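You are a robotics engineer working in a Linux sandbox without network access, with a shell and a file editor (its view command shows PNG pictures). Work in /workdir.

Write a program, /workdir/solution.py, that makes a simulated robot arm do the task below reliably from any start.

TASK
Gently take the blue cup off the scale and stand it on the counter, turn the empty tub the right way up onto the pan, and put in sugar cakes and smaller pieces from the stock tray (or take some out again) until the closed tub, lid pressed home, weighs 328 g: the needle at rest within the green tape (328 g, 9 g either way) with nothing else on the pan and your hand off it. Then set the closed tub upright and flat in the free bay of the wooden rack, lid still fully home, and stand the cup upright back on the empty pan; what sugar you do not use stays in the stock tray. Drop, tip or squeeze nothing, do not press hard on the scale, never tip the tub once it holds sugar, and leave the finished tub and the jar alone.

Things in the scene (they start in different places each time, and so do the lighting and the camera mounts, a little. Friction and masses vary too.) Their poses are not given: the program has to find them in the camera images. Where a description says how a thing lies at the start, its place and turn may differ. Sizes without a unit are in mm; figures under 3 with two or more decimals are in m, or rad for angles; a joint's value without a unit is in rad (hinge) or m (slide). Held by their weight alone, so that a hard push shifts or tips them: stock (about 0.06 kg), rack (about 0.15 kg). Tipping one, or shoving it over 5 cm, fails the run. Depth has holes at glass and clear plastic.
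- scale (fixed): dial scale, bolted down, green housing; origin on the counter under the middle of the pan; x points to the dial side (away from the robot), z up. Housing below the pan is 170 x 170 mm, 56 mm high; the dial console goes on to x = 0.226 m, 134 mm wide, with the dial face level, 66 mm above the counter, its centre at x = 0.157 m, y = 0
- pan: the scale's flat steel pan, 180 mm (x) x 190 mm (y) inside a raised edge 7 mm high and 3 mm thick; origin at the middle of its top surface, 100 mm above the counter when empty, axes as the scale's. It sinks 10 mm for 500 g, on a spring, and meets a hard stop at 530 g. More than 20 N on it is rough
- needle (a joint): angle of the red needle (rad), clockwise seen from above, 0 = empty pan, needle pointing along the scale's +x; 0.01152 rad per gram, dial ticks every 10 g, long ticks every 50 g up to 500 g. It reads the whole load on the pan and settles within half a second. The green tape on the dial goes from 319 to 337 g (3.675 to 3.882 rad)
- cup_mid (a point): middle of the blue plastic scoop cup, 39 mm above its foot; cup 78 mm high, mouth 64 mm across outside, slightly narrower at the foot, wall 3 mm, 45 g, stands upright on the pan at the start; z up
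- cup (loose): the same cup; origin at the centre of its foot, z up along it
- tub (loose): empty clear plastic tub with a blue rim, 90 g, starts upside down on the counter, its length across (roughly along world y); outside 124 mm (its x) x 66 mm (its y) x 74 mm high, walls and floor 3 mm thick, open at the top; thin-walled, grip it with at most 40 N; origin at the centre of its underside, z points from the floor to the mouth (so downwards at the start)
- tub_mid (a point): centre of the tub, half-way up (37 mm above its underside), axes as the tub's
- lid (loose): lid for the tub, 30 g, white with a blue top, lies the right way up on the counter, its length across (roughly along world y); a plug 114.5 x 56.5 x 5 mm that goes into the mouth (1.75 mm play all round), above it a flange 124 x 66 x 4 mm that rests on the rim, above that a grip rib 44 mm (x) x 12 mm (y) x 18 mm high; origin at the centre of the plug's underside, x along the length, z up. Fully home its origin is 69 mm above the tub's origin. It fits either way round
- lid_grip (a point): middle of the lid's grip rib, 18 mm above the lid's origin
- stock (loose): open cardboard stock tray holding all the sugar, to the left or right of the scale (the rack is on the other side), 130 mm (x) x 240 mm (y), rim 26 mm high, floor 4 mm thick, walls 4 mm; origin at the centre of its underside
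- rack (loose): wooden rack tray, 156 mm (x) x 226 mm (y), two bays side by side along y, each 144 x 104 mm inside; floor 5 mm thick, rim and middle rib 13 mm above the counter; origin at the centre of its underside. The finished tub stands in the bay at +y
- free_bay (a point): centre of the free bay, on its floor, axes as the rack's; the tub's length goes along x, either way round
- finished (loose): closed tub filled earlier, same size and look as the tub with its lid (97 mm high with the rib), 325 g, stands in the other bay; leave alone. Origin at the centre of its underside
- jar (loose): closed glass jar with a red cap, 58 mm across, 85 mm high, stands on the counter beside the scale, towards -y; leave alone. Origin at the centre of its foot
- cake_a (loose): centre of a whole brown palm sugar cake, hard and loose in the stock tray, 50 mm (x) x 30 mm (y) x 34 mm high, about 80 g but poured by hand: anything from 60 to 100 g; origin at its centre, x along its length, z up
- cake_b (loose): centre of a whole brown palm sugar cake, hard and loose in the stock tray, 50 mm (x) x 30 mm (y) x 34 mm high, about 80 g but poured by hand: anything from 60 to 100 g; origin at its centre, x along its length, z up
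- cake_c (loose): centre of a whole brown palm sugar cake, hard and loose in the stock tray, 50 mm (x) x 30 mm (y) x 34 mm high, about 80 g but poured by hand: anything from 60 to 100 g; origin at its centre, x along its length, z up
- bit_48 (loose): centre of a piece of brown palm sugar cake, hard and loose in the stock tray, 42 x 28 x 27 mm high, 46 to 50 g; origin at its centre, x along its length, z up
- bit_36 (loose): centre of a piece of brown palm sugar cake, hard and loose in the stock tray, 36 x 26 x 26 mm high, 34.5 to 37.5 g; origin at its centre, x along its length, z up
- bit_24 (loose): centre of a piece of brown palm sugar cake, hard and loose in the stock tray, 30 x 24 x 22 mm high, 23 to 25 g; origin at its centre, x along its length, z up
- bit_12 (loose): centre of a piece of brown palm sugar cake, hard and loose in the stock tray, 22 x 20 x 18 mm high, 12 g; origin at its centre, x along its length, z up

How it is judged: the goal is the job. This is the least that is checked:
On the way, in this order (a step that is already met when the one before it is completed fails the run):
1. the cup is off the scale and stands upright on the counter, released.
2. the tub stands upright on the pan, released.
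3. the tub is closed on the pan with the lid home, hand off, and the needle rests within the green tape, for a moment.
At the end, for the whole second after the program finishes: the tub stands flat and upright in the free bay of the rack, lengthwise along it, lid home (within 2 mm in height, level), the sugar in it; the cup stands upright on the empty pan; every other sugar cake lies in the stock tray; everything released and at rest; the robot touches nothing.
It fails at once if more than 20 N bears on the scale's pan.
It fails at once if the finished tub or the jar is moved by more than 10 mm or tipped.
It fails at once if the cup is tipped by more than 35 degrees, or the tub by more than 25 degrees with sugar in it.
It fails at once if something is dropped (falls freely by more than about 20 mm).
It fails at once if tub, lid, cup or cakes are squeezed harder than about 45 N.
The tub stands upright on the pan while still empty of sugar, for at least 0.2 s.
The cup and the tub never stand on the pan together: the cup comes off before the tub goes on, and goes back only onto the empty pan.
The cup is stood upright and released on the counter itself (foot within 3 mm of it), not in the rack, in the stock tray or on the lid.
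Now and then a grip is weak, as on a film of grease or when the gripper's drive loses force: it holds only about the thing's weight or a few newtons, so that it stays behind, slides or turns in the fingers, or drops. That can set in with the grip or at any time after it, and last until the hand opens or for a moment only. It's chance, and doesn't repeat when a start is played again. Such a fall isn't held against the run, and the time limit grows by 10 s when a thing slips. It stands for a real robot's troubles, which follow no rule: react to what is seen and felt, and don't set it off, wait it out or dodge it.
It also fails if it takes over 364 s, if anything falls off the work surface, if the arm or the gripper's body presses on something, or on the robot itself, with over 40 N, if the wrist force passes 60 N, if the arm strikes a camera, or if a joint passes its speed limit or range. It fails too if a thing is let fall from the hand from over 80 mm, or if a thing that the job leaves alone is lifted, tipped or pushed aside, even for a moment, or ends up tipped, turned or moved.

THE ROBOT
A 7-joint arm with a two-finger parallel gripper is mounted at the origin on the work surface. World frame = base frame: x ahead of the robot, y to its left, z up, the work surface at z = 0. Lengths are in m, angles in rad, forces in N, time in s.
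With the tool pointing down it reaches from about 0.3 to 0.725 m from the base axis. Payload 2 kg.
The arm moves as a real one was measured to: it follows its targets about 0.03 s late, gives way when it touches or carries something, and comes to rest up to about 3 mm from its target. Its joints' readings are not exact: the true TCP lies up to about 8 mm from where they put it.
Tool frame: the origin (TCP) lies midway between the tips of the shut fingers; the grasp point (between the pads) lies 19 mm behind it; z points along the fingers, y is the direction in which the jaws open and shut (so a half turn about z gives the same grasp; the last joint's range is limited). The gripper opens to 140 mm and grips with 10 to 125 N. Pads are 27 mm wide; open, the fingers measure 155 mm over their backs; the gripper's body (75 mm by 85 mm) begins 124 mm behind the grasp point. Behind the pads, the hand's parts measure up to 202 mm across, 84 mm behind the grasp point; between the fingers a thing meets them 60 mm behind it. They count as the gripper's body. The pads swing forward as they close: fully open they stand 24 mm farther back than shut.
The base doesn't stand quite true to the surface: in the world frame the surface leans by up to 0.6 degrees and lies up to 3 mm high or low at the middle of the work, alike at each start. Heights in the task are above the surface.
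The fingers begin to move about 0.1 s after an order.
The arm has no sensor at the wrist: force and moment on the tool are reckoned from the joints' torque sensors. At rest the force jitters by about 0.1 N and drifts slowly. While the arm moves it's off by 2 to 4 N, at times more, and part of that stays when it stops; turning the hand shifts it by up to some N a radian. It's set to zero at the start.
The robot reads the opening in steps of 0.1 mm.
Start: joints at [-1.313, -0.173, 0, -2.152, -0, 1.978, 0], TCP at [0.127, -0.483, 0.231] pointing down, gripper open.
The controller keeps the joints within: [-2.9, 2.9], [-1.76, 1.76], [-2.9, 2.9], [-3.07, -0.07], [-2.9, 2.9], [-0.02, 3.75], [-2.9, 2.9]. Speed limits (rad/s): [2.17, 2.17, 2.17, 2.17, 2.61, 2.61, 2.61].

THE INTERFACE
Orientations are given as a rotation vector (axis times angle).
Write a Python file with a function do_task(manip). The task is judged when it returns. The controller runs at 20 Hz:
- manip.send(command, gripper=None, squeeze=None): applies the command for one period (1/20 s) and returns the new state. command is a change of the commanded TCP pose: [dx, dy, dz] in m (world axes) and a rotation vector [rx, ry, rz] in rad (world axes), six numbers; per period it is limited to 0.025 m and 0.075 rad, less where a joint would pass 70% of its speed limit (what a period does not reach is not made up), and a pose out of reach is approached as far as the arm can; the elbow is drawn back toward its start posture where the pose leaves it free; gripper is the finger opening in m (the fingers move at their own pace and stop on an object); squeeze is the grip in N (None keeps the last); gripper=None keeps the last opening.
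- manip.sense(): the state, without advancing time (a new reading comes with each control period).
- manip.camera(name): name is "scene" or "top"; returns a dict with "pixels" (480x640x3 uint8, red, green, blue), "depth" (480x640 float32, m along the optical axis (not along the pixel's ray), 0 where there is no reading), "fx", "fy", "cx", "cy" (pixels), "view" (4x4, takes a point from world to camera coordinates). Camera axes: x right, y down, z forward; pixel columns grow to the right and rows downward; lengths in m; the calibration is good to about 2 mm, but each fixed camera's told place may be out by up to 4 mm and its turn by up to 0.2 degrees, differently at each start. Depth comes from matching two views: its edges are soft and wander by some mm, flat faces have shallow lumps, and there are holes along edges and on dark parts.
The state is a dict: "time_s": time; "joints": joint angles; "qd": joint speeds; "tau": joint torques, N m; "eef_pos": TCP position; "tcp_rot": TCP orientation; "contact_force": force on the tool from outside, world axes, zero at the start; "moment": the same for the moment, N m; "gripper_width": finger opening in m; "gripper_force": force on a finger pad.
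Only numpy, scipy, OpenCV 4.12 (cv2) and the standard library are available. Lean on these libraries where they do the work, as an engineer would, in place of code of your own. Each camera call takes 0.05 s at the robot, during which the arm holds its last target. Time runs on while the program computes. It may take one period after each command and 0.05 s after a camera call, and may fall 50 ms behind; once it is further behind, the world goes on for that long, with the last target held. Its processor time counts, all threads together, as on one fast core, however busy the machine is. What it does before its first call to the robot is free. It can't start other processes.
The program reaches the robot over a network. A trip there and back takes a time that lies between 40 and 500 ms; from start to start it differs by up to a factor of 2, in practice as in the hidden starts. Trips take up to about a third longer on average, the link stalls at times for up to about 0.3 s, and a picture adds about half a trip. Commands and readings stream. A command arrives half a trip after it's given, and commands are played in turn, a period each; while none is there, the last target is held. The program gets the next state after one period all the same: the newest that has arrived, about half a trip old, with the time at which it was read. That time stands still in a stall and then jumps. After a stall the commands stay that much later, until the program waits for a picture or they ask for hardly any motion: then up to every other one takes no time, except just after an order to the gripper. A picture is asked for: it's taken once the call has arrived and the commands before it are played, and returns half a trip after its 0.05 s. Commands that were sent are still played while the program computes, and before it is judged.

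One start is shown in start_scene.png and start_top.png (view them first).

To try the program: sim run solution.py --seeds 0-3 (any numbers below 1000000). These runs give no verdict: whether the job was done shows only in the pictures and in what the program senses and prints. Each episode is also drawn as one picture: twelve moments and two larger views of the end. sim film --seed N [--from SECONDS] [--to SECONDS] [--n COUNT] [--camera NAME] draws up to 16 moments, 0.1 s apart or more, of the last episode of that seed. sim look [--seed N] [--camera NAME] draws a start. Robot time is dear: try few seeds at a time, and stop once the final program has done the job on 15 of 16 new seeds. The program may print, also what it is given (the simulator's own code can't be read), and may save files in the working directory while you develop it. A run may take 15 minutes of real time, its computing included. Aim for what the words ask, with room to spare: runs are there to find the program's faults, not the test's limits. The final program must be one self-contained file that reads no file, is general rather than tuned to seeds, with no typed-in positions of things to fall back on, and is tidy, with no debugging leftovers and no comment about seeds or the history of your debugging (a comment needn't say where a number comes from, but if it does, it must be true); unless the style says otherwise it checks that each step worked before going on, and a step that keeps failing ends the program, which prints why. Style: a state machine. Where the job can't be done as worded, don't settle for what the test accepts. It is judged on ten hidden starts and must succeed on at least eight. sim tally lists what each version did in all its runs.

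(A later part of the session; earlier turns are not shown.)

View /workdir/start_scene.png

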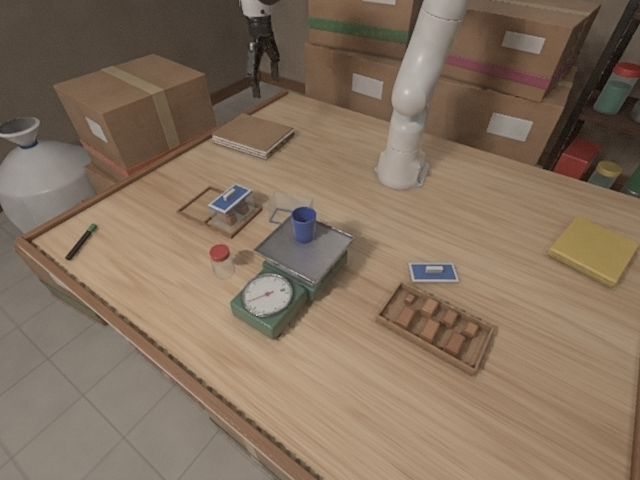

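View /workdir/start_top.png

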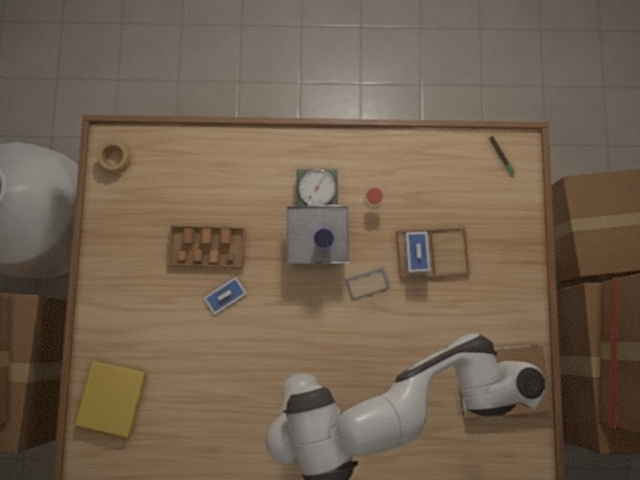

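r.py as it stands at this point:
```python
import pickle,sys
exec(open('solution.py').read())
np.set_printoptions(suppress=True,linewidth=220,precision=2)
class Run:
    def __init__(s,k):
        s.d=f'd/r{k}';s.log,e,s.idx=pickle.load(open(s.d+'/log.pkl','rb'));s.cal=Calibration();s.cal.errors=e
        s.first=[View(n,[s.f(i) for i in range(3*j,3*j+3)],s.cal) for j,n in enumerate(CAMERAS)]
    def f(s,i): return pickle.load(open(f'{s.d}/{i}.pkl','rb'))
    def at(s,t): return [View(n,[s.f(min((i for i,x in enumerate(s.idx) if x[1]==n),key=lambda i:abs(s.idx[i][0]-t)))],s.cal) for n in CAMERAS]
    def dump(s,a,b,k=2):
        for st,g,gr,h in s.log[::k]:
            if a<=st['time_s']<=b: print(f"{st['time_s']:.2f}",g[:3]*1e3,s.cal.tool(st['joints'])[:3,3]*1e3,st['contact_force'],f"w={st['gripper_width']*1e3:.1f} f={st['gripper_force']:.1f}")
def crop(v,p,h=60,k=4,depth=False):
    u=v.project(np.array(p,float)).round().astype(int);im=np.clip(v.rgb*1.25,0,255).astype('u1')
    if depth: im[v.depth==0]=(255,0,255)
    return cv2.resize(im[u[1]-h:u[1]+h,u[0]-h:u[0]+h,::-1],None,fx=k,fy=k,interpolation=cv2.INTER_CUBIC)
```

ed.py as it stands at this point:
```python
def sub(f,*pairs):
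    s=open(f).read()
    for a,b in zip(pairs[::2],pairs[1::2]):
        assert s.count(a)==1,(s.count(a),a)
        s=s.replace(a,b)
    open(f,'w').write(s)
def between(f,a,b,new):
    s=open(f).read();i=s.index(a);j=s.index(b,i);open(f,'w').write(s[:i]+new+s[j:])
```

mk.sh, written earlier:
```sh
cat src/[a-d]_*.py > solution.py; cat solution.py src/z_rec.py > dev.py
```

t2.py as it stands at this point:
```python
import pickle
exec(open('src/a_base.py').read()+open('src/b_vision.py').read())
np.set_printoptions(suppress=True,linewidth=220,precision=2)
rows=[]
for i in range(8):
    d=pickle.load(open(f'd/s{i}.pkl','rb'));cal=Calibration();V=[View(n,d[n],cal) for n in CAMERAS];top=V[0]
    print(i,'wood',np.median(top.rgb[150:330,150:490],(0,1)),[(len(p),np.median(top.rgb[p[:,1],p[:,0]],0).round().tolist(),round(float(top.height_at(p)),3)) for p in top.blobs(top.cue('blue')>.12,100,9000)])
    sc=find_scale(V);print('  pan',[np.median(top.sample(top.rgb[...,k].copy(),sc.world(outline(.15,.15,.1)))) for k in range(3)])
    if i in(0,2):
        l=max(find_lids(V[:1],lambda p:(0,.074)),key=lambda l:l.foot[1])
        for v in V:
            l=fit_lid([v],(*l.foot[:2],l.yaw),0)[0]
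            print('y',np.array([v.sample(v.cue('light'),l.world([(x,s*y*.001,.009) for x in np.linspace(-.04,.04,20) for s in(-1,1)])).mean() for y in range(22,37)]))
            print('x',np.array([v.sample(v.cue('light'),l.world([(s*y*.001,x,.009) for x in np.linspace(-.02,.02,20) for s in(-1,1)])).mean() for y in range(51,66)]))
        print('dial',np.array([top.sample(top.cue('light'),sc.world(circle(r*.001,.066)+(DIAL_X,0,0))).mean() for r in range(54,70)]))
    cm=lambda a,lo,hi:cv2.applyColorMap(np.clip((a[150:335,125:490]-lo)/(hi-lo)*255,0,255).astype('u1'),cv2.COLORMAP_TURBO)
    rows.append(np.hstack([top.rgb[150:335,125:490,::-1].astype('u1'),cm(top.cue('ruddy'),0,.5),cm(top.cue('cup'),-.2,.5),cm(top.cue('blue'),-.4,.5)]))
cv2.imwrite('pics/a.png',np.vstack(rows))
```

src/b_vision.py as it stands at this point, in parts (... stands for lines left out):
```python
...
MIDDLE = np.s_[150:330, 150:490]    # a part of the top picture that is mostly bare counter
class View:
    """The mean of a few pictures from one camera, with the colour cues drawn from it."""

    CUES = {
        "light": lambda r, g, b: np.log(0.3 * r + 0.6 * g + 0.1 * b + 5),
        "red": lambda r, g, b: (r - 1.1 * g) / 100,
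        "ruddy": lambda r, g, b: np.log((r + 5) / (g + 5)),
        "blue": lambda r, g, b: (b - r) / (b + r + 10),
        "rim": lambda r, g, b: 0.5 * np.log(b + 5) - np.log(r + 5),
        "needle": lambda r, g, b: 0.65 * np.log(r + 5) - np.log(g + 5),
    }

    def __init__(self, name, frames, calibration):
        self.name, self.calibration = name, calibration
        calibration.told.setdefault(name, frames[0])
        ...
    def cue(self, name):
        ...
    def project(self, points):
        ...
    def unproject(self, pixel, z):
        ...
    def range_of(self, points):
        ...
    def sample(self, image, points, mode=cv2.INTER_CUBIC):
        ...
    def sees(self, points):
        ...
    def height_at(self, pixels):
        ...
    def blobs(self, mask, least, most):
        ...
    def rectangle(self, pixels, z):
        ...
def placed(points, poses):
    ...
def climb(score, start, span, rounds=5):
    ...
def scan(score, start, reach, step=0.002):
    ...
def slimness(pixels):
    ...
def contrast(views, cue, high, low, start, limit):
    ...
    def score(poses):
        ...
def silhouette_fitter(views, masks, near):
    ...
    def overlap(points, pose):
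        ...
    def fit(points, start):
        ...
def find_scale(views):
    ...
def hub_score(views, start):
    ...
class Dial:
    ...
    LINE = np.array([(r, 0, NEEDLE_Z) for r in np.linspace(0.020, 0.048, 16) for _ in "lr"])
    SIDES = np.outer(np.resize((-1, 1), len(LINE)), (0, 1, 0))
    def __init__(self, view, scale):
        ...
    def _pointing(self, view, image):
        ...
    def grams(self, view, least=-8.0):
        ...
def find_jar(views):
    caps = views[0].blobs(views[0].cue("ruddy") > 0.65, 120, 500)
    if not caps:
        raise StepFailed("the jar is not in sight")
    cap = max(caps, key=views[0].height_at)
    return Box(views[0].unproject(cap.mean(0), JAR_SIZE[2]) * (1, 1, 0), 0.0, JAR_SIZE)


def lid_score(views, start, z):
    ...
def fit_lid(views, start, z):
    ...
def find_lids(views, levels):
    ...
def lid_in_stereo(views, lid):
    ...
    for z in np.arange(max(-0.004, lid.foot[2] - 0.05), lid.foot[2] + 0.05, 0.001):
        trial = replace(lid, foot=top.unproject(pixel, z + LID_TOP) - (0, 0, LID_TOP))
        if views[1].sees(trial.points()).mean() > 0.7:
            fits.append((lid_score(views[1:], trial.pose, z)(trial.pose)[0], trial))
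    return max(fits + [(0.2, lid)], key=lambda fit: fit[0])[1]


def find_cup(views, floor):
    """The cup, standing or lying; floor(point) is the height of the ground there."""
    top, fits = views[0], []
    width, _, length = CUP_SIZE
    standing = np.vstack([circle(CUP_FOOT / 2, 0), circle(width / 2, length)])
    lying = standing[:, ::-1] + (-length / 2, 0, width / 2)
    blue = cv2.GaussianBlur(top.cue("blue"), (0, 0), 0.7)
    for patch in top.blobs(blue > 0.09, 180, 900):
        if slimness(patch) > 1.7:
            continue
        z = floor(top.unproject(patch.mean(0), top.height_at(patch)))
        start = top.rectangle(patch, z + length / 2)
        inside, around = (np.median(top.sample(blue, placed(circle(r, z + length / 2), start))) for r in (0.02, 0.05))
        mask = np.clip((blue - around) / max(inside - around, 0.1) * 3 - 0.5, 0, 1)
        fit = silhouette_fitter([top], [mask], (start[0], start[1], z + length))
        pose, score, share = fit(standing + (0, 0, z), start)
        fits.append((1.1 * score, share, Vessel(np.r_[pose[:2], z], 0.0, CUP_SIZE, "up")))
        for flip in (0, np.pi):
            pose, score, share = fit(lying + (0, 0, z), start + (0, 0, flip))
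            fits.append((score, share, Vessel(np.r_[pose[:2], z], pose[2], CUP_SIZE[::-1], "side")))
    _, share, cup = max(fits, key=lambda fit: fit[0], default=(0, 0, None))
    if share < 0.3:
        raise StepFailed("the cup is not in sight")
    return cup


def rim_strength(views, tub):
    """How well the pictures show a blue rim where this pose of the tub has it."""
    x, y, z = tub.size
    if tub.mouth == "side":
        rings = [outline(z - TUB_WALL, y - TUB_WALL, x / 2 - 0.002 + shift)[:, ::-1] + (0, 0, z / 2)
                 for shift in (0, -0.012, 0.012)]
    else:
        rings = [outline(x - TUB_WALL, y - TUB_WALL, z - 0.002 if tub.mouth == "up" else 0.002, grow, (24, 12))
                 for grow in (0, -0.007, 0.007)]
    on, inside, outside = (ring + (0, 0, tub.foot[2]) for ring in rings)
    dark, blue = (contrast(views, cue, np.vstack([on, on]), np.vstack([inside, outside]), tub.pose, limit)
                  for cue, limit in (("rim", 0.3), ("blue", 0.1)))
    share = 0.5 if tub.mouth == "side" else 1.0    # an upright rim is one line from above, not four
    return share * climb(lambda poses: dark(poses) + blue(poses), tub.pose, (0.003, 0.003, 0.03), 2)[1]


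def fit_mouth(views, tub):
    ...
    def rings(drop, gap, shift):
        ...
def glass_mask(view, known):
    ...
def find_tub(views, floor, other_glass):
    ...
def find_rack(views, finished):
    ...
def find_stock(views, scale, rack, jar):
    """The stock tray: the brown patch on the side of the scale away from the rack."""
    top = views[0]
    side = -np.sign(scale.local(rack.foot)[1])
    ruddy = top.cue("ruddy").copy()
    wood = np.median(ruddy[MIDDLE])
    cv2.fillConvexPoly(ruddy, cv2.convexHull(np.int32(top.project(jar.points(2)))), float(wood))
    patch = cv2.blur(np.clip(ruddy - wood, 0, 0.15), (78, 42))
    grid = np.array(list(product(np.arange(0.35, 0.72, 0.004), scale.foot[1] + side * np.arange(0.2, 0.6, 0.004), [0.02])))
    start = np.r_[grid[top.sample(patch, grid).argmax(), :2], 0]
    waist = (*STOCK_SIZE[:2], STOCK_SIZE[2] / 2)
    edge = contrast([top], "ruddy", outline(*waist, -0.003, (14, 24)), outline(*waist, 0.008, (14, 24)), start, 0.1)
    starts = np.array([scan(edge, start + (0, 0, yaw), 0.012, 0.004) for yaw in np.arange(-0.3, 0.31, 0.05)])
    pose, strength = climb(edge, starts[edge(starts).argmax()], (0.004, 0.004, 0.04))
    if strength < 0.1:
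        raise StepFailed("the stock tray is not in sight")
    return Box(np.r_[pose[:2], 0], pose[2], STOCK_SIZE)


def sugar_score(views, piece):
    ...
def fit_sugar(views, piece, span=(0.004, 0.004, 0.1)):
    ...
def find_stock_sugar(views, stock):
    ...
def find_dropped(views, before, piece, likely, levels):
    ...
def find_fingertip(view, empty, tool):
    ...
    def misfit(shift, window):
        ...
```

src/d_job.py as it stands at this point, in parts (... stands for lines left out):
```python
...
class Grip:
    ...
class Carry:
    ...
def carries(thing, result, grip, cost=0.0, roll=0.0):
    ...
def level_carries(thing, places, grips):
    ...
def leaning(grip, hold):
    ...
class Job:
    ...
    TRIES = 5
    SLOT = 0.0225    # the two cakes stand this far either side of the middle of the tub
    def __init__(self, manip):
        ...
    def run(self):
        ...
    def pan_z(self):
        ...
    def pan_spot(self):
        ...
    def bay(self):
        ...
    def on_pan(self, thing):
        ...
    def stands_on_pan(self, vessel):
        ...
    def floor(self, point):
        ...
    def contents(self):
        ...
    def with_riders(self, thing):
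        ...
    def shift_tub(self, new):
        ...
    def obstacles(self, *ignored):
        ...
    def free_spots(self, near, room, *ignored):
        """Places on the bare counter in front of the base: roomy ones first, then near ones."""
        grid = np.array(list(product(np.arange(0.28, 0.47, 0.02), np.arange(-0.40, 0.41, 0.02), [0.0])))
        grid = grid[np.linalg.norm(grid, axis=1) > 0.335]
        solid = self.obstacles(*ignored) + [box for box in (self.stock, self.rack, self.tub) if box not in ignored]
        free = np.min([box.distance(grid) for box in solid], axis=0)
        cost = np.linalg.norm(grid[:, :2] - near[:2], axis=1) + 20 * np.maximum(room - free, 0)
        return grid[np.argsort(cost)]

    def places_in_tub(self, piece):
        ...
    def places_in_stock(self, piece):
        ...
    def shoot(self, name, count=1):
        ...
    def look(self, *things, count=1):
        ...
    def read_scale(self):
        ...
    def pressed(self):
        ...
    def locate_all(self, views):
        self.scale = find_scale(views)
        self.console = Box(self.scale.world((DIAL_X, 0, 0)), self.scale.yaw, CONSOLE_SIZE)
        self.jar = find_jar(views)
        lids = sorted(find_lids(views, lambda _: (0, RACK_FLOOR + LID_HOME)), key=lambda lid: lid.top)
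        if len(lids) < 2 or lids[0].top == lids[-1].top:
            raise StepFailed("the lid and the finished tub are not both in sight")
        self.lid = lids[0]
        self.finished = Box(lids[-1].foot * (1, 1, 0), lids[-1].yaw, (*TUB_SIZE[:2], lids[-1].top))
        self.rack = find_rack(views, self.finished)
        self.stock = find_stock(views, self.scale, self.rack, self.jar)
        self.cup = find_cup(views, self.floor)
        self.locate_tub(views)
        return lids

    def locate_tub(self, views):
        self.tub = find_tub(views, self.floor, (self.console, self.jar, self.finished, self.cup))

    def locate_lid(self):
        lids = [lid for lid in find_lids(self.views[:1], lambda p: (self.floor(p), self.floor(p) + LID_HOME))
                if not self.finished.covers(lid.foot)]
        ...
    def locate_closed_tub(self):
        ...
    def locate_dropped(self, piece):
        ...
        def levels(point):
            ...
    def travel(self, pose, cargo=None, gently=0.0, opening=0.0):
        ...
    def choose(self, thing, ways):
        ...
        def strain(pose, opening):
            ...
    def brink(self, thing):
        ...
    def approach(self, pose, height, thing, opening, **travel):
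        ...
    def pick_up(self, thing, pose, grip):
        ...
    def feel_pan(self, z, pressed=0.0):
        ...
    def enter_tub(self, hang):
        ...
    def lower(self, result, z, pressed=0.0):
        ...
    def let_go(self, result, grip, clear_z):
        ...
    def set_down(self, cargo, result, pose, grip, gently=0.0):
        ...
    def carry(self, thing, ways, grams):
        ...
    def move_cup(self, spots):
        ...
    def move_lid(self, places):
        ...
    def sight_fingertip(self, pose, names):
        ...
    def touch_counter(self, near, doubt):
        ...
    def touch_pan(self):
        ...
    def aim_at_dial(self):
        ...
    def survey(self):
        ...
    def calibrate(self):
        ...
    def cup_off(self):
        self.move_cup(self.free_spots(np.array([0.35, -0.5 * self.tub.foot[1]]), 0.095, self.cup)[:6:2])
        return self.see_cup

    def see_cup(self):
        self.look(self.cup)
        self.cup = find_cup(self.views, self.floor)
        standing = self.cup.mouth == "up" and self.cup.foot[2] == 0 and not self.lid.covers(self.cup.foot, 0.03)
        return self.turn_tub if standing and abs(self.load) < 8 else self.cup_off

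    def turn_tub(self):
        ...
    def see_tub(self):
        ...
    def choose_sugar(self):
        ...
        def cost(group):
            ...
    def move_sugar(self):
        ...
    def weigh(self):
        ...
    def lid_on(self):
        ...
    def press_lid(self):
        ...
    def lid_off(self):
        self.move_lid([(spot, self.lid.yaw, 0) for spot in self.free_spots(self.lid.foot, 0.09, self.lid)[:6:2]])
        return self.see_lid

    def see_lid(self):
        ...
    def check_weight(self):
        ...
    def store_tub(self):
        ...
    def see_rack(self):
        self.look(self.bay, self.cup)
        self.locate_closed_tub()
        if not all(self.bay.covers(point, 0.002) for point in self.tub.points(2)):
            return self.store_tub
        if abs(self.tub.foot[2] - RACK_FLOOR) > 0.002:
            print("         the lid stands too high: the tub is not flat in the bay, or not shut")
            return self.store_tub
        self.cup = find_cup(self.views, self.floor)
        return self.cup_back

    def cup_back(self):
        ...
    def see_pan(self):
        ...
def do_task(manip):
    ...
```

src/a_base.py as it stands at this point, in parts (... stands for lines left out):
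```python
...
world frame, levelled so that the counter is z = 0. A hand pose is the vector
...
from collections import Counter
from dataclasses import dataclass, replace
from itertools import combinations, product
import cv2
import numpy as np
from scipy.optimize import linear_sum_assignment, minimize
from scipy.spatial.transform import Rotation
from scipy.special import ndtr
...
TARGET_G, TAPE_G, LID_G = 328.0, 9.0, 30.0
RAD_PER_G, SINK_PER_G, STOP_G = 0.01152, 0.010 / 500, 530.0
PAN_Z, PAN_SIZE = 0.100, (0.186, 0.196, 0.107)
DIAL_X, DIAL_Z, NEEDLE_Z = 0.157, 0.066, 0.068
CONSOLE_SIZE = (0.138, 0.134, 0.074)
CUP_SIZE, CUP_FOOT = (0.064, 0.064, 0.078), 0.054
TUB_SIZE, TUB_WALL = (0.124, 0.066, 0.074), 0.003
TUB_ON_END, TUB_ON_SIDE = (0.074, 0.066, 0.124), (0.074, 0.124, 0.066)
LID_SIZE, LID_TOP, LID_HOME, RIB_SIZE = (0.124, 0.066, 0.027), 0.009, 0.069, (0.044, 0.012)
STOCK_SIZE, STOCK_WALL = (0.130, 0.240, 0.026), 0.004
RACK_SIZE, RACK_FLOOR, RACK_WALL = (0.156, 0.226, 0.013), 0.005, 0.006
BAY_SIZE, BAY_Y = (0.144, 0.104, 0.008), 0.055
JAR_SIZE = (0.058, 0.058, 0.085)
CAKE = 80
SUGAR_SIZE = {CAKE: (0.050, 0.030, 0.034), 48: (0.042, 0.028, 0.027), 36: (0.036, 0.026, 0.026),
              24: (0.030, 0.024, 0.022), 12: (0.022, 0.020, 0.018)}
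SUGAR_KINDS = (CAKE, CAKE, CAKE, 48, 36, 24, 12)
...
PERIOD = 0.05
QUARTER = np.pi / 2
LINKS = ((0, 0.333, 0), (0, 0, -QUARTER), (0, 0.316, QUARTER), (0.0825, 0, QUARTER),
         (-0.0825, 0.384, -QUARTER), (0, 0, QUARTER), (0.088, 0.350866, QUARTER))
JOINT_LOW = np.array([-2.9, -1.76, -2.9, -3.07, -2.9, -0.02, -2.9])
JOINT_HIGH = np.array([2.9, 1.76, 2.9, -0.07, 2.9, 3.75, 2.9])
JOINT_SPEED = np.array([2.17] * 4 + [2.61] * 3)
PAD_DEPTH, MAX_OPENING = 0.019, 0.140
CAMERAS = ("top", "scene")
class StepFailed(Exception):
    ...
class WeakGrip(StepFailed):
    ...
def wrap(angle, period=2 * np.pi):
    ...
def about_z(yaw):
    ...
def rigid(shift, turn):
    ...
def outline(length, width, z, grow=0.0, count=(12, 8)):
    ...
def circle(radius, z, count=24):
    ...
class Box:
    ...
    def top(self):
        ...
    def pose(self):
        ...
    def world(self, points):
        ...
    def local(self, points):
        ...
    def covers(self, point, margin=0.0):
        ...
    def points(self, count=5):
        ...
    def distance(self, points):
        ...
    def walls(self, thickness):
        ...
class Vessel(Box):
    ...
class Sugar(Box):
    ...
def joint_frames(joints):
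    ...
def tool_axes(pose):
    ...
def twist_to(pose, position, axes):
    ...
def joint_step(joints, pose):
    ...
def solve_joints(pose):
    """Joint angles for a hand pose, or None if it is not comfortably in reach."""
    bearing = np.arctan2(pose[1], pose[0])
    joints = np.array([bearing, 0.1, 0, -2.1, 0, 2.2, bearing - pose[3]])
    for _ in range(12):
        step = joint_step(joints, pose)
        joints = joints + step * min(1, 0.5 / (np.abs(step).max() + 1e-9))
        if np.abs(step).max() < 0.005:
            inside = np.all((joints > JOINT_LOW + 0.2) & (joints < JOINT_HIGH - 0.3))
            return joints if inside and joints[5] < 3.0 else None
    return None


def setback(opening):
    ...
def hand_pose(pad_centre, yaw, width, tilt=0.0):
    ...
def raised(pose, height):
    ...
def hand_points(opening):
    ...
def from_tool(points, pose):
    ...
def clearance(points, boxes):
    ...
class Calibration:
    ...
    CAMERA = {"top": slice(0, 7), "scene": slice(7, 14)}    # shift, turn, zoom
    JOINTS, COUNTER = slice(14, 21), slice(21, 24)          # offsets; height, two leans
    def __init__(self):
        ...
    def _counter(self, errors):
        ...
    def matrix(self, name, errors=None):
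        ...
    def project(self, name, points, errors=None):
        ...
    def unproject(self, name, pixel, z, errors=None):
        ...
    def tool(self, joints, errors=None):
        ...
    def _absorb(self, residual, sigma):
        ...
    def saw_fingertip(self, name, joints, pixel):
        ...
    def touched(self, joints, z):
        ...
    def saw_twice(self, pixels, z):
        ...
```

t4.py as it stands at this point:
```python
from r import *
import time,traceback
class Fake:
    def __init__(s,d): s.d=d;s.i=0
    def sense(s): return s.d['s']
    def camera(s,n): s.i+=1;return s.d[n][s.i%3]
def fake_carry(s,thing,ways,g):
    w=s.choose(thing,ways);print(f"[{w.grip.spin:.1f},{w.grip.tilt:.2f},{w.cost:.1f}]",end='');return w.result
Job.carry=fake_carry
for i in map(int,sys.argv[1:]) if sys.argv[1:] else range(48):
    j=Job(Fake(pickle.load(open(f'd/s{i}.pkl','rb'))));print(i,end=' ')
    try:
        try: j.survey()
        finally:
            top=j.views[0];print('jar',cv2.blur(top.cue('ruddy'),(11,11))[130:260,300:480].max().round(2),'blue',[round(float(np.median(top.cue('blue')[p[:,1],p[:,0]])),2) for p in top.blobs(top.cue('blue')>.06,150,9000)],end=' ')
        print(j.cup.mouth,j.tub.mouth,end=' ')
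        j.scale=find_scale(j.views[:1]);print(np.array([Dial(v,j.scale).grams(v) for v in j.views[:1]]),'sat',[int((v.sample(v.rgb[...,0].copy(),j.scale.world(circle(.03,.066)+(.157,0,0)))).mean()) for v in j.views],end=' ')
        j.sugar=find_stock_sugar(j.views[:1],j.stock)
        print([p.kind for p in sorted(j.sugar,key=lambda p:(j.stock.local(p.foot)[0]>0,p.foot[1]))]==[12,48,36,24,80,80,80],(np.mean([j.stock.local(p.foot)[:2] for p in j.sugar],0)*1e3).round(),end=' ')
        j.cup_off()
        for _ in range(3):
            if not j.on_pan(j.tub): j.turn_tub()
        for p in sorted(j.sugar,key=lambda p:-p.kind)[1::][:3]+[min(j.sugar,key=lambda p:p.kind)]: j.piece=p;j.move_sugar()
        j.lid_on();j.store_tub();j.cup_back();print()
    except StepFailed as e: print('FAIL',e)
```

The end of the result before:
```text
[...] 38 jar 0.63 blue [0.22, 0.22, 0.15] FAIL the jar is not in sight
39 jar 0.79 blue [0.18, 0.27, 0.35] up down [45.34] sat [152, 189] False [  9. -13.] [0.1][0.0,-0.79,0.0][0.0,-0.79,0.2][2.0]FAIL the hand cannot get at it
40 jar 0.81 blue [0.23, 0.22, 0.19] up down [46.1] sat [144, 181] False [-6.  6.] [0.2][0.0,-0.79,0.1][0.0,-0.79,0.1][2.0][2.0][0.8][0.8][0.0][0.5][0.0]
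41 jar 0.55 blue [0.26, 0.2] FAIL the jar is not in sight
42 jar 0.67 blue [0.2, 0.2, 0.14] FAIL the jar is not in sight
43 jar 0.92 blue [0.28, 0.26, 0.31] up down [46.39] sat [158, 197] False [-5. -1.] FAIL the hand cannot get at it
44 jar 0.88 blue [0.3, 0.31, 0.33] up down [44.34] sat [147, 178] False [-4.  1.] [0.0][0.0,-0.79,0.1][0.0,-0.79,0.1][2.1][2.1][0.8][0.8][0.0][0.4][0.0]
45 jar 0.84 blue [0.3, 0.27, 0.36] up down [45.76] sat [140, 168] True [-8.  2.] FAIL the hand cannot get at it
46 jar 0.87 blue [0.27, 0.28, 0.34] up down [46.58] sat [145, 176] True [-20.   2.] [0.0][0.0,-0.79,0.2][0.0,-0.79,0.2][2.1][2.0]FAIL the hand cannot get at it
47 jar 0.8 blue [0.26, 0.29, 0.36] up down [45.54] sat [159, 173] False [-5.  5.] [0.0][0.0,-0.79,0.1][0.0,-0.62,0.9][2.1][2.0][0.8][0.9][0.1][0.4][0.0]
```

```bash
cd /workdir; python3 - <<'E'
from r import *
rows=[]
for i in(41,21,24,15,12,46):
    d=pickle.load(open(f'd/s{i}.pkl','rb'));cal=Calibration();V=[View(n,d[n],cal) for n in CAMERAS]
    rows.append(np.hstack([V[0].rgb[150:335,125:490],V[1].rgb[175:360,160:520]]))
cv2.imwrite('pics/a.png',cv2.resize(np.clip(np.vstack(rows)*1.2,0,255).astype('u1')[...,::-1],None,fx=1.8,fy=1.8,interpolation=cv2.INTER_CUBIC))
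for r in(.33,.34,.35,.36): print(r,solve_joints(np.array([r,0,.028,0,0])))
E
```

View /workdir/pics/a.png

```text
0.33 None
0.34 None
0.35 None
0.36 [ 0.   -0.26  0.   -2.84  0.    2.58 -0.  ]
```

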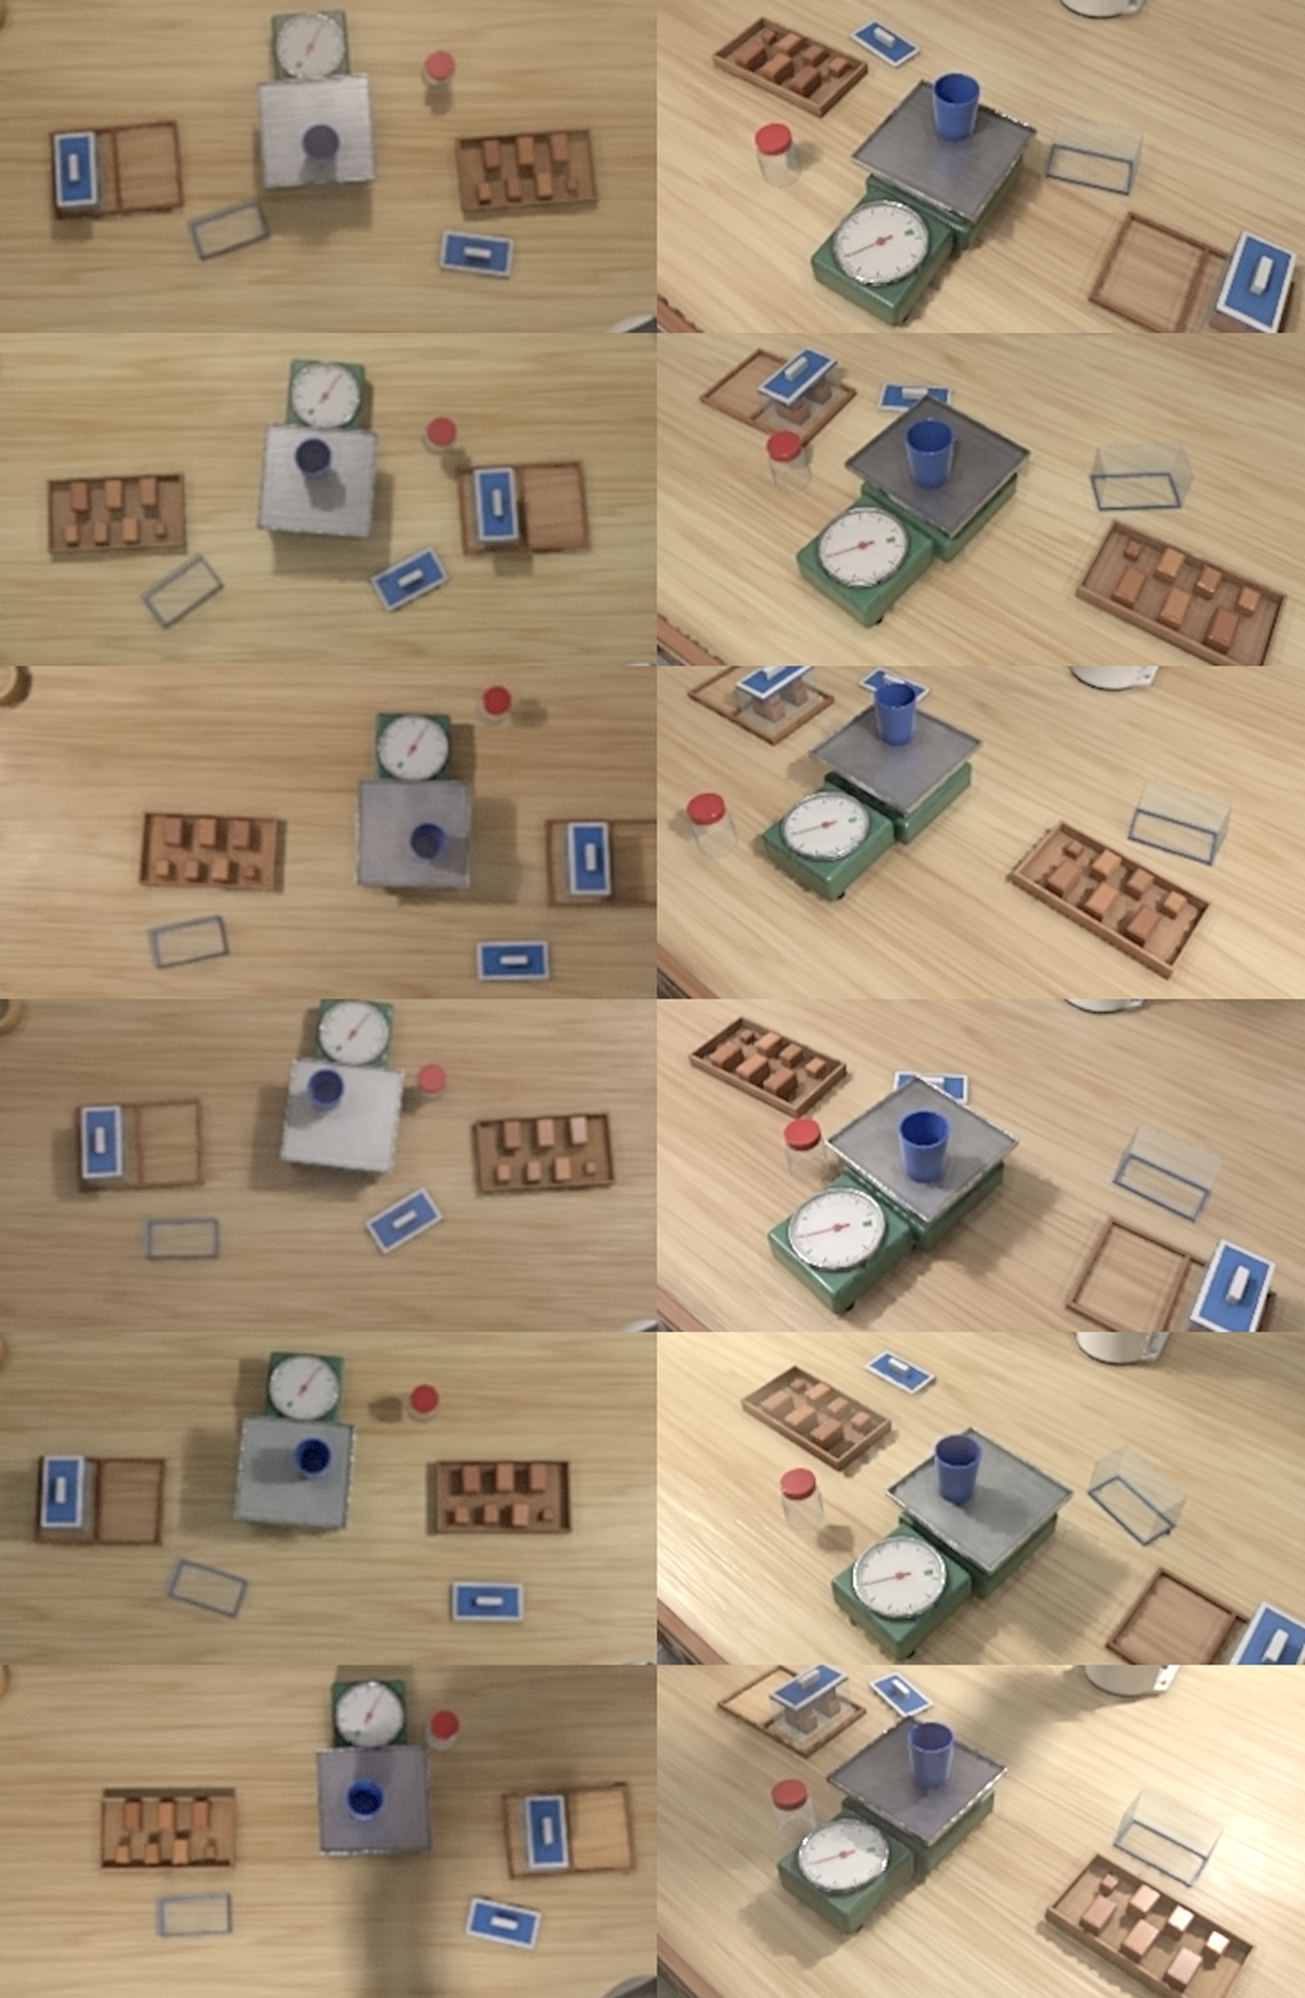

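```bash
cd /workdir; python3 - <<'E'
from ed import *
f='src/b_vision.py'
between(f,'def find_cup(','def rim_strength(','''def find_cup(views, floor):
    """The cup, standing or lying; floor(point) is the height of the ground there.

    Glare can turn it grey for one camera, so blue patches from both are tried.
    """
    top, fits = views[0], []
    width, _, length = CUP_SIZE
    standing = np.vstack([circle(CUP_FOOT / 2, 0), circle(width / 2, length)])
    lying = standing[:, ::-1] + (-length / 2, 0, width / 2)
    for seen in [view.unproject(patch.mean(0), view.height_at(patch))
                 for view in views for patch in view.blobs(view.cue("blue") > 0.09, 150, 2500)]:
        z = floor(seen)
        inner, outer, start = circle(0.02, z + length / 2), circle(0.06, z + length / 2), seen * (1, 1, 0)
        disc = contrast([top], "cup", circle(0.024, z + length / 2), circle(0.046, z + length / 2), start, 1.0)
        start, masks = scan(disc, start, 0.04, 0.004), []
        for view in views:
            inside, around = (np.median(view.sample(view.cue("cup"), placed(ring, start))) for ring in (inner, outer))
            masks.append(np.clip((view.cue("cup") - around) / max(inside - around, 0.15) * 2.4 - 0.5, 0, 1))
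        fit = silhouette_fitter(views, masks, (start[0], start[1], z + length))
        pose, score, share = fit(standing + (0, 0, z), start)
        own = [(score, share, Vessel(np.r_[pose[:2], z], 0.0, CUP_SIZE, "up"))]
        for yaw in np.arange(4) * QUARTER if share < 0.8 else ():
            pose, score, share = fit(lying + (0, 0, z), start + (0, 0, yaw))
            own.append((score, share, Vessel(np.r_[pose[:2], z], pose[2], CUP_SIZE[::-1], "side")))
        fits.append(max(own, key=lambda fit: fit[0])[1:])
    share, cup = max(fits, key=lambda fit: fit[0], default=(0, None))
    if share < 0.3:
        raise StepFailed("the cup is not in sight")
    return cup


''')
sub(f,'''        "rim": lambda''','''        "cup": lambda r, g, b: (b - r) / (b + r + 10) - 0.25 * np.log(g + 25),
        "rim": lambda''','views[0].cue("ruddy") > 0.65, 120, 500','views[0].cue("red") > 0.42, 100, 600',
'def find_cup(views, floor):','def find_cup(views, floor, lids):','''        z = floor(seen)
''','''        if any(lid.covers(seen) and seen[2] < lid.top + 0.02 for lid in lids):
            continue
        z = floor(seen)
''')
between(f,'    waist = (*STOCK','    return Box(np.r_[pose[:2], 0], pose[2], STOCK','''    masks = []
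    for view in views:
        ruddy = cv2.GaussianBlur(view.cue("ruddy"), (0, 0), 0.8)
        inside, around = (np.percentile(view.sample(ruddy, placed(outline(*STOCK_SIZE, grow, (20, 30)), start)), share)
                          for grow, share in ((-0.015, 25), (0.025, 60)))
        masks.append(np.clip((ruddy - around) / max(inside - around, 0.02) * 2 - 0.5, 0, 1).astype(np.float32))
    fit = silhouette_fitter(views, masks, (start[0], start[1], 0.12))
    pose, _, share = fit(Box(np.zeros(3), 0, STOCK_SIZE).points(2), start)
    if share < 0.4:
        raise StepFailed("the stock tray is not in sight")
''')
f='src/d_job.py'
s=open(f).read().replace('self.cup = find_cup(self.views, self.floor)','self.locate_cup()').replace('self.cup = find_cup(views, self.floor)','self.locate_cup()');open(f,'w').write(s)
sub(f,'    def locate_tub(','''    def locate_cup(self):
        self.cup = find_cup(self.views, self.floor, (self.lid, self.finished))

    def locate_tub(''','> 0.335]','> 0.365]','np.arange(0.28, 0.47, 0.02)','np.arange(0.26, 0.47, 0.02)','self.cup)[:6:2]','self.cup)[:12:3]','self.lid)[:6:2]','self.lid)[:12:3]')
sub('src/a_base.py','JOINT_LOW + 0.2','JOINT_LOW + 0.1')
between('t4.py','        try: j.survey()','        j.cup_off()','''        j.calibration.errors[21:]=(-.0032,0,-.008);j.survey();print(j.cup.mouth,j.tub.mouth,end=' ');V=j.views;c0=j.cup.foot
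        st=(*j.console.foot[:2],0);j.calibration.saw_twice([v.project((*climb(hub_score([v],st),scan(hub_score([v],st),st,.02),(.002,.002,0))[0][:2],NEEDLE_Z)) for v in V],NEEDLE_Z)
        for l in find_lids(V[:1],lambda p:(0,.074)):
            if V[1].sees(l.points()).all(): j.calibration.saw_twice([v.project(fit_lid([v],l.pose,l.foot[2])[0].world((0,0,LID_TOP))) for v in V],l.foot[2]+LID_TOP)
        j.aim_at_dial();j.locate_all(V);print(j.cup.mouth,j.tub.mouth,((j.cup.foot-c0)*1e3).round(),np.array([j.dials[v.name].grams(v) for v in V]).round(1),'rack',(j.rack.local(j.finished.foot)[:2]*1e3).round(),round(wrap(j.rack.yaw-j.finished.yaw,np.pi),2),end=' ')
        j.sugar=find_stock_sugar(V,j.stock)
        print([p.kind for p in sorted(j.sugar,key=lambda p:(j.stock.local(p.foot)[0]>0,p.foot[1]))]==[12,48,36,24,80,80,80],(np.mean([j.stock.local(p.foot)[:2] for p in j.sugar],0)*1e3).round(),end=' ')
''')
E
sh mk.sh; python3 t4.py | sed 's/\[0.0,0.00,/[/g; s/0.0,-0.79,/T/g'
```

```text
0 up down up down [ 2.  2. -1.] [46.2 45.5] rack [-2. 54.] 0.04 True [-10.   4.] [0.2][0.0,-0.96,1.0][0.0,-0.62,0.8][2.0][2.0][0.8][0.8][0.1][0.5][0.0]
1 up down up down [ 0. -0. -1.] [47.5 46.4] rack [-4. 52.] -0.03 True [-8.  3.] [0.0][T0.1][T0.2][2.0][2.0][0.8][0.8][0.2][0.4][0.0]
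2 up down up down [-1. -1. -1.] [45.8 44.2] rack [-0. 53.] 0.0 True [-7.  5.] [0.3][T0.1][T0.2][2.0][2.0][0.8][0.8][0.0][0.4][0.0]
3 up down up down [-1. -1. -1.] [46.8 45.7] rack [ 0. 56.] 0.04 True [-5.  2.] [0.3][T0.1][T0.1][2.0][2.0][0.8][0.8][1.6,0.00,3.1][0.4][0.0]
4 up down up down [ 3.  3. -1.] [45.9 43.6] rack [ 1. 49.] -0.02 True [-8.  1.] [0.0][T0.0][T0.2][2.0][2.1][0.8][0.8][0.0][0.4][0.0]
5 up down up down [ 1.  3. -1.] [44.8 44.9] rack [-2. 56.] -0.01 True [-10.   3.] [0.1][T0.1][T0.1][2.0][2.0][0.8][0.8][0.1][0.4][0.0]
6 up down up down [ 0.  1. -1.] [45.8 47.1] rack [-7. 54.] -0.01 True [-16.  -1.] [0.3][T0.1][T0.1][2.0][2.0][0.8][0.9][0.2][0.4][0.0]
7 up down up down [ 3.  1. -1.] [45.1 45.6] rack [ 4. 55.] 0.02 True [-5.  1.] [0.2][T0.1][T0.2][2.0][2.0][0.8][0.8][0.2][0.5][0.0]
8 up down up down [-1. -0. -1.] [46.1 52.2] rack [-3. 52.] -0.04 True [-8. -2.] [0.2][T0.0][T0.2][2.0][2.0][0.8][0.8][0.1][0.4][0.0]
9 up down up down [-1.  1. -1.] [45.9 45.7] rack [-0. 54.] 0.01 True [-9.  4.] [0.1][T0.2][T0.2][2.1][2.0][0.9][0.8][0.1][0.5][0.0]
10 up down up down [ 1.  1. -1.] [46.1 46.9] rack [-2. 52.] 0.03 True [-10.   3.] [0.2][T0.1][T0.2][2.0][2.0][0.8][0.8][0.0][0.4][0.0]
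11 up down up down [-0. -0. -1.] [45.8 46.5] rack [-2. 56.] -0.05 True [-11.  -1.] [0.2][T0.2][T0.2][2.1][2.0][0.8][0.8][0.1][0.4][0.0]
12 up down up down [-1. -1. -1.] [48.  46.3] rack [ 2. 48.] -0.02 True [-6. -3.] [0.2][T0.3][T0.2][2.0][2.0][0.8][0.9][0.0][0.5][0.0]
13 up down up down [-1. -1. -1.] [44.3 46.5] rack [-7. 57.] 0.01 True [-7.  2.] [0.2][T0.3][T0.3][2.0][2.0][0.8][0.8][0.1][0.5][0.0]
14 up down up down [-2. -1. -1.] [46.4 45.6] rack [-2. 56.] 0.0 True [-6. -1.] [0.2][T0.2][T0.2][2.0][2.0][0.9][0.8][0.1][0.4][0.0]
15 up down up down [-2. -1. -1.] [46.3 46.4] rack [-5. 52.] 0.02 True [-6. -4.] [0.2][T0.2][T0.2][2.0][2.1][0.8][0.9][0.2][0.4][0.0]
16 up down up down [-3. -1. -1.] [46.8 46. ] rack [-6. 50.] -0.05 True [-6. -1.] [0.1][T0.1][T0.2][2.0][2.1][0.8][0.8][0.0][0.4][0.0]
17 up down up down [-0. -0. -1.] [45.9 44.4] rack [-1. 50.] 0.04 True [-8.  5.] [0.2][T0.0][T0.1][2.0][2.0][0.8][0.8][0.2][0.5][0.0]
18 up down up down [-1. -1. -1.] [44.1 45.5] rack [-3. 53.] 0.04 True [-11.   1.] [0.2][T0.2][T0.2][2.0][2.0][0.8][0.9][0.0][0.5][0.0]
19 up down up down [-2. -1. -1.] [46.8 46.2] rack [-3. 53.] 0.04 True [-6. -2.] [0.1][T0.1][T0.2][2.0][2.1][0.8][0.8][0.0][0.4][0.0]
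20 up down up down [-0.  1. -1.] [46.2 50.1] rack [-8. 50.] 0.0 True [-9. -1.] [0.1][T0.1][T0.2][2.0][2.0][0.8][0.8][0.0][0.5][0.0]
21 up down up down [-1. -2. -1.] [45.2 46.4] rack [-5. 55.] 0.01 True [-6.  2.] [0.2][T0.0][T0.2][2.0][2.1][0.8][0.9][0.2][0.4][0.0]
22 up down up down [-1. -1. -1.] [44.8 44.8] rack [-8. 53.] -0.01 True [-6.  3.] [0.0][T0.1][T0.2][2.0][2.0][0.8][0.8][0.0][0.5][0.0]
23 up down up down [-1.  0. -1.] [45.1 46.4] rack [-1. 53.] 0.04 True [-5. -1.] [0.3][T0.2][T0.1][2.0][2.0][0.8][0.8][0.1][0.5][0.0]
24 up down up down [-1. -1. -1.] [45.2 45.4] rack [-3. 55.] -0.02 False [-6.  5.] [0.1][T0.1][T0.2][2.0][2.0][0.8][0.8][0.0][0.5][0.0]
25 up down up down [-0. -0. -1.] [47.2 47.1] rack [ 3. 49.] 0.0 True [-6. -4.] [0.1][T0.1][T0.2][2.0][2.0][0.8][0.8][0.0][0.5][0.0]
26 up down up down [-1.  1. -1.] [45.9 46.7] rack [-0. 51.] 0.03 True [-11.  -1.] [0.0][T0.2][T0.1][2.0][2.0][0.8][0.8][0.0][0.4][0.0]
27 up down up down [-1. -1. -1.] [43.6 44.9] rack [ 2. 56.] -0.02 True [-3.  0.] [0.2][T0.0][T0.2][2.0][2.0][0.8][0.8][0.0][0.5][0.0]
28 up down up down [-2. -2. -1.] [46.4 45.5] rack [-3. 52.] 0.03 True [-6. -3.] [0.1][6.2][T0.0][T0.2][2.1][2.1][0.9][0.8][0.1][0.4][0.0]
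29 up down up down [-2. -1. -1.] [45.6 46.7] rack [-3. 51.] -0.05 True [-8.  2.] [0.3][T0.2][T0.2][2.0][2.0][0.8][0.8][0.0][0.5][0.0]
30 up down up down [-0. -1. -1.] [44.7 45.6] rack [-1. 51.] 0.03 True [-8. -3.] [0.1][T0.1][T0.1][2.0][2.0][0.8][0.8][0.1][0.5][0.0]
31 up down up down [-0.  1. -1.] [45.6 46.6] rack [-5. 48.] -0.04 True [-11.   1.] [0.3][T0.1][T0.2][2.0][2.1][0.8][0.8][0.0][0.5][0.0]
32 up down up down [-1.  0. -1.] [46.8 44.4] rack [-5. 52.] -0.02 True [-7.  3.] [0.0][T0.1][T0.1][2.0][2.0][0.8][0.9][0.2][0.5][0.0]
33 up down up down [-1. -1. -1.] [46.3 47.1] rack [-8. 56.] 0.01 True [-9.  1.] [0.1][T0.2][T0.2][2.0][2.0][0.8][0.8][0.0][0.4][0.0]
34 up down up down [ 2.  2. -1.] [47.4 47.2] rack [-6. 51.] 0.04 True [-10.  -6.] [0.1][T0.2][T0.2][2.0][2.0][0.8][0.8][0.1][0.5][0.0]
35 up down up down [ 0. -1. -1.] [44.2 45.9] rack [-3. 51.] -0.02 True [-10.  -2.] [0.2][T0.1][T0.2][2.0][2.0][0.9][0.8][0.2][0.4][0.0]
36 up down up down [ 0.  1. -1.] [45.7 45. ] rack [-4. 51.] -0.03 True [-5. -1.] [0.1][T0.2][T0.2][2.0][2.0][0.8][0.8][0.1][0.5][0.0]
37 up down up down [ 0. -1. -1.] [45.6 45. ] rack [ 1. 52.] -0.0 True [-8.  4.] [0.1][T0.2][T0.2][2.0][2.0][0.8][0.8][0.0][0.4][0.0]
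38 up down up down [-1. -1. -1.] [45.9 46.7] rack [-3. 47.] -0.01 True [-5. -2.] [0.2][T0.2][T0.2][2.0][2.0][0.9][0.8][0.1][0.5][0.0]
39 up down up down [-1. -2. -1.] [45.8 45.4] rack [ 1. 54.] -0.04 True [-7. -5.] [0.0][T0.0][T0.2][2.0][2.0][0.8][0.9][0.1][0.5][0.0]
40 up down up down [ 2.  3. -1.] [45.9 46.1] rack [ 1. 54.] 0.04 True [-10.   3.] [0.1][T0.1][T0.1][2.0][2.0][0.8][0.8][0.0][0.5][0.0]
41 up down up down [ 3.  1. -1.] [46.3 46. ] rack [-7. 56.] 0.02 True [-4. -0.] [0.3][T0.1][T0.1][2.0][2.0][0.8][0.8][0.1][0.5][0.0]
42 up down up down [ 0.  0. -1.] [45.  45.3] rack [-4. 54.] -0.04 True [-6. -2.] [0.2][T0.0][T0.2][2.0][2.0][0.8][0.8][0.2][0.4][0.0]
43 up down up down [ 0. -0. -1.] [46.8 46.5] rack [ 2. 57.] -0.01 True [-12.   2.] [0.2][T0.0][T0.2][2.0][2.0][0.8][0.8][0.0][0.4][0.0]
44 up down up down [-0.  1. -1.] [45.  45.2] rack [ 4. 55.] 0.04 False [ 3. -0.] [0.1][T0.1][T0.1][4.5][2.1][0.8][0.9][0.0][0.4][0.0]
45 up down up down [ 2.  1. -1.] [45.8 45.5] rack [ 0. 56.] 0.04 True [-8.  1.] [0.1][T0.2][T0.2][2.0][2.0][0.8][0.8][0.0][0.4][0.0]
46 up down up down [-0. -0. -1.] [47.5 46.4] rack [-7. 52.] 0.03 True [-10.   1.] [0.0][T0.2][T0.2][2.0][2.0][0.8][0.8][0.1][0.5][0.0]
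47 up down up down [-2. -0. -1.] [45.7 46.3] rack [ 7. 60.] -0.0 False [-9.  2.] [0.1][T0.1][0.0,-0.62,0.9][2.0][2.1][0.8][0.8][0.1][0.4][0.0]
```

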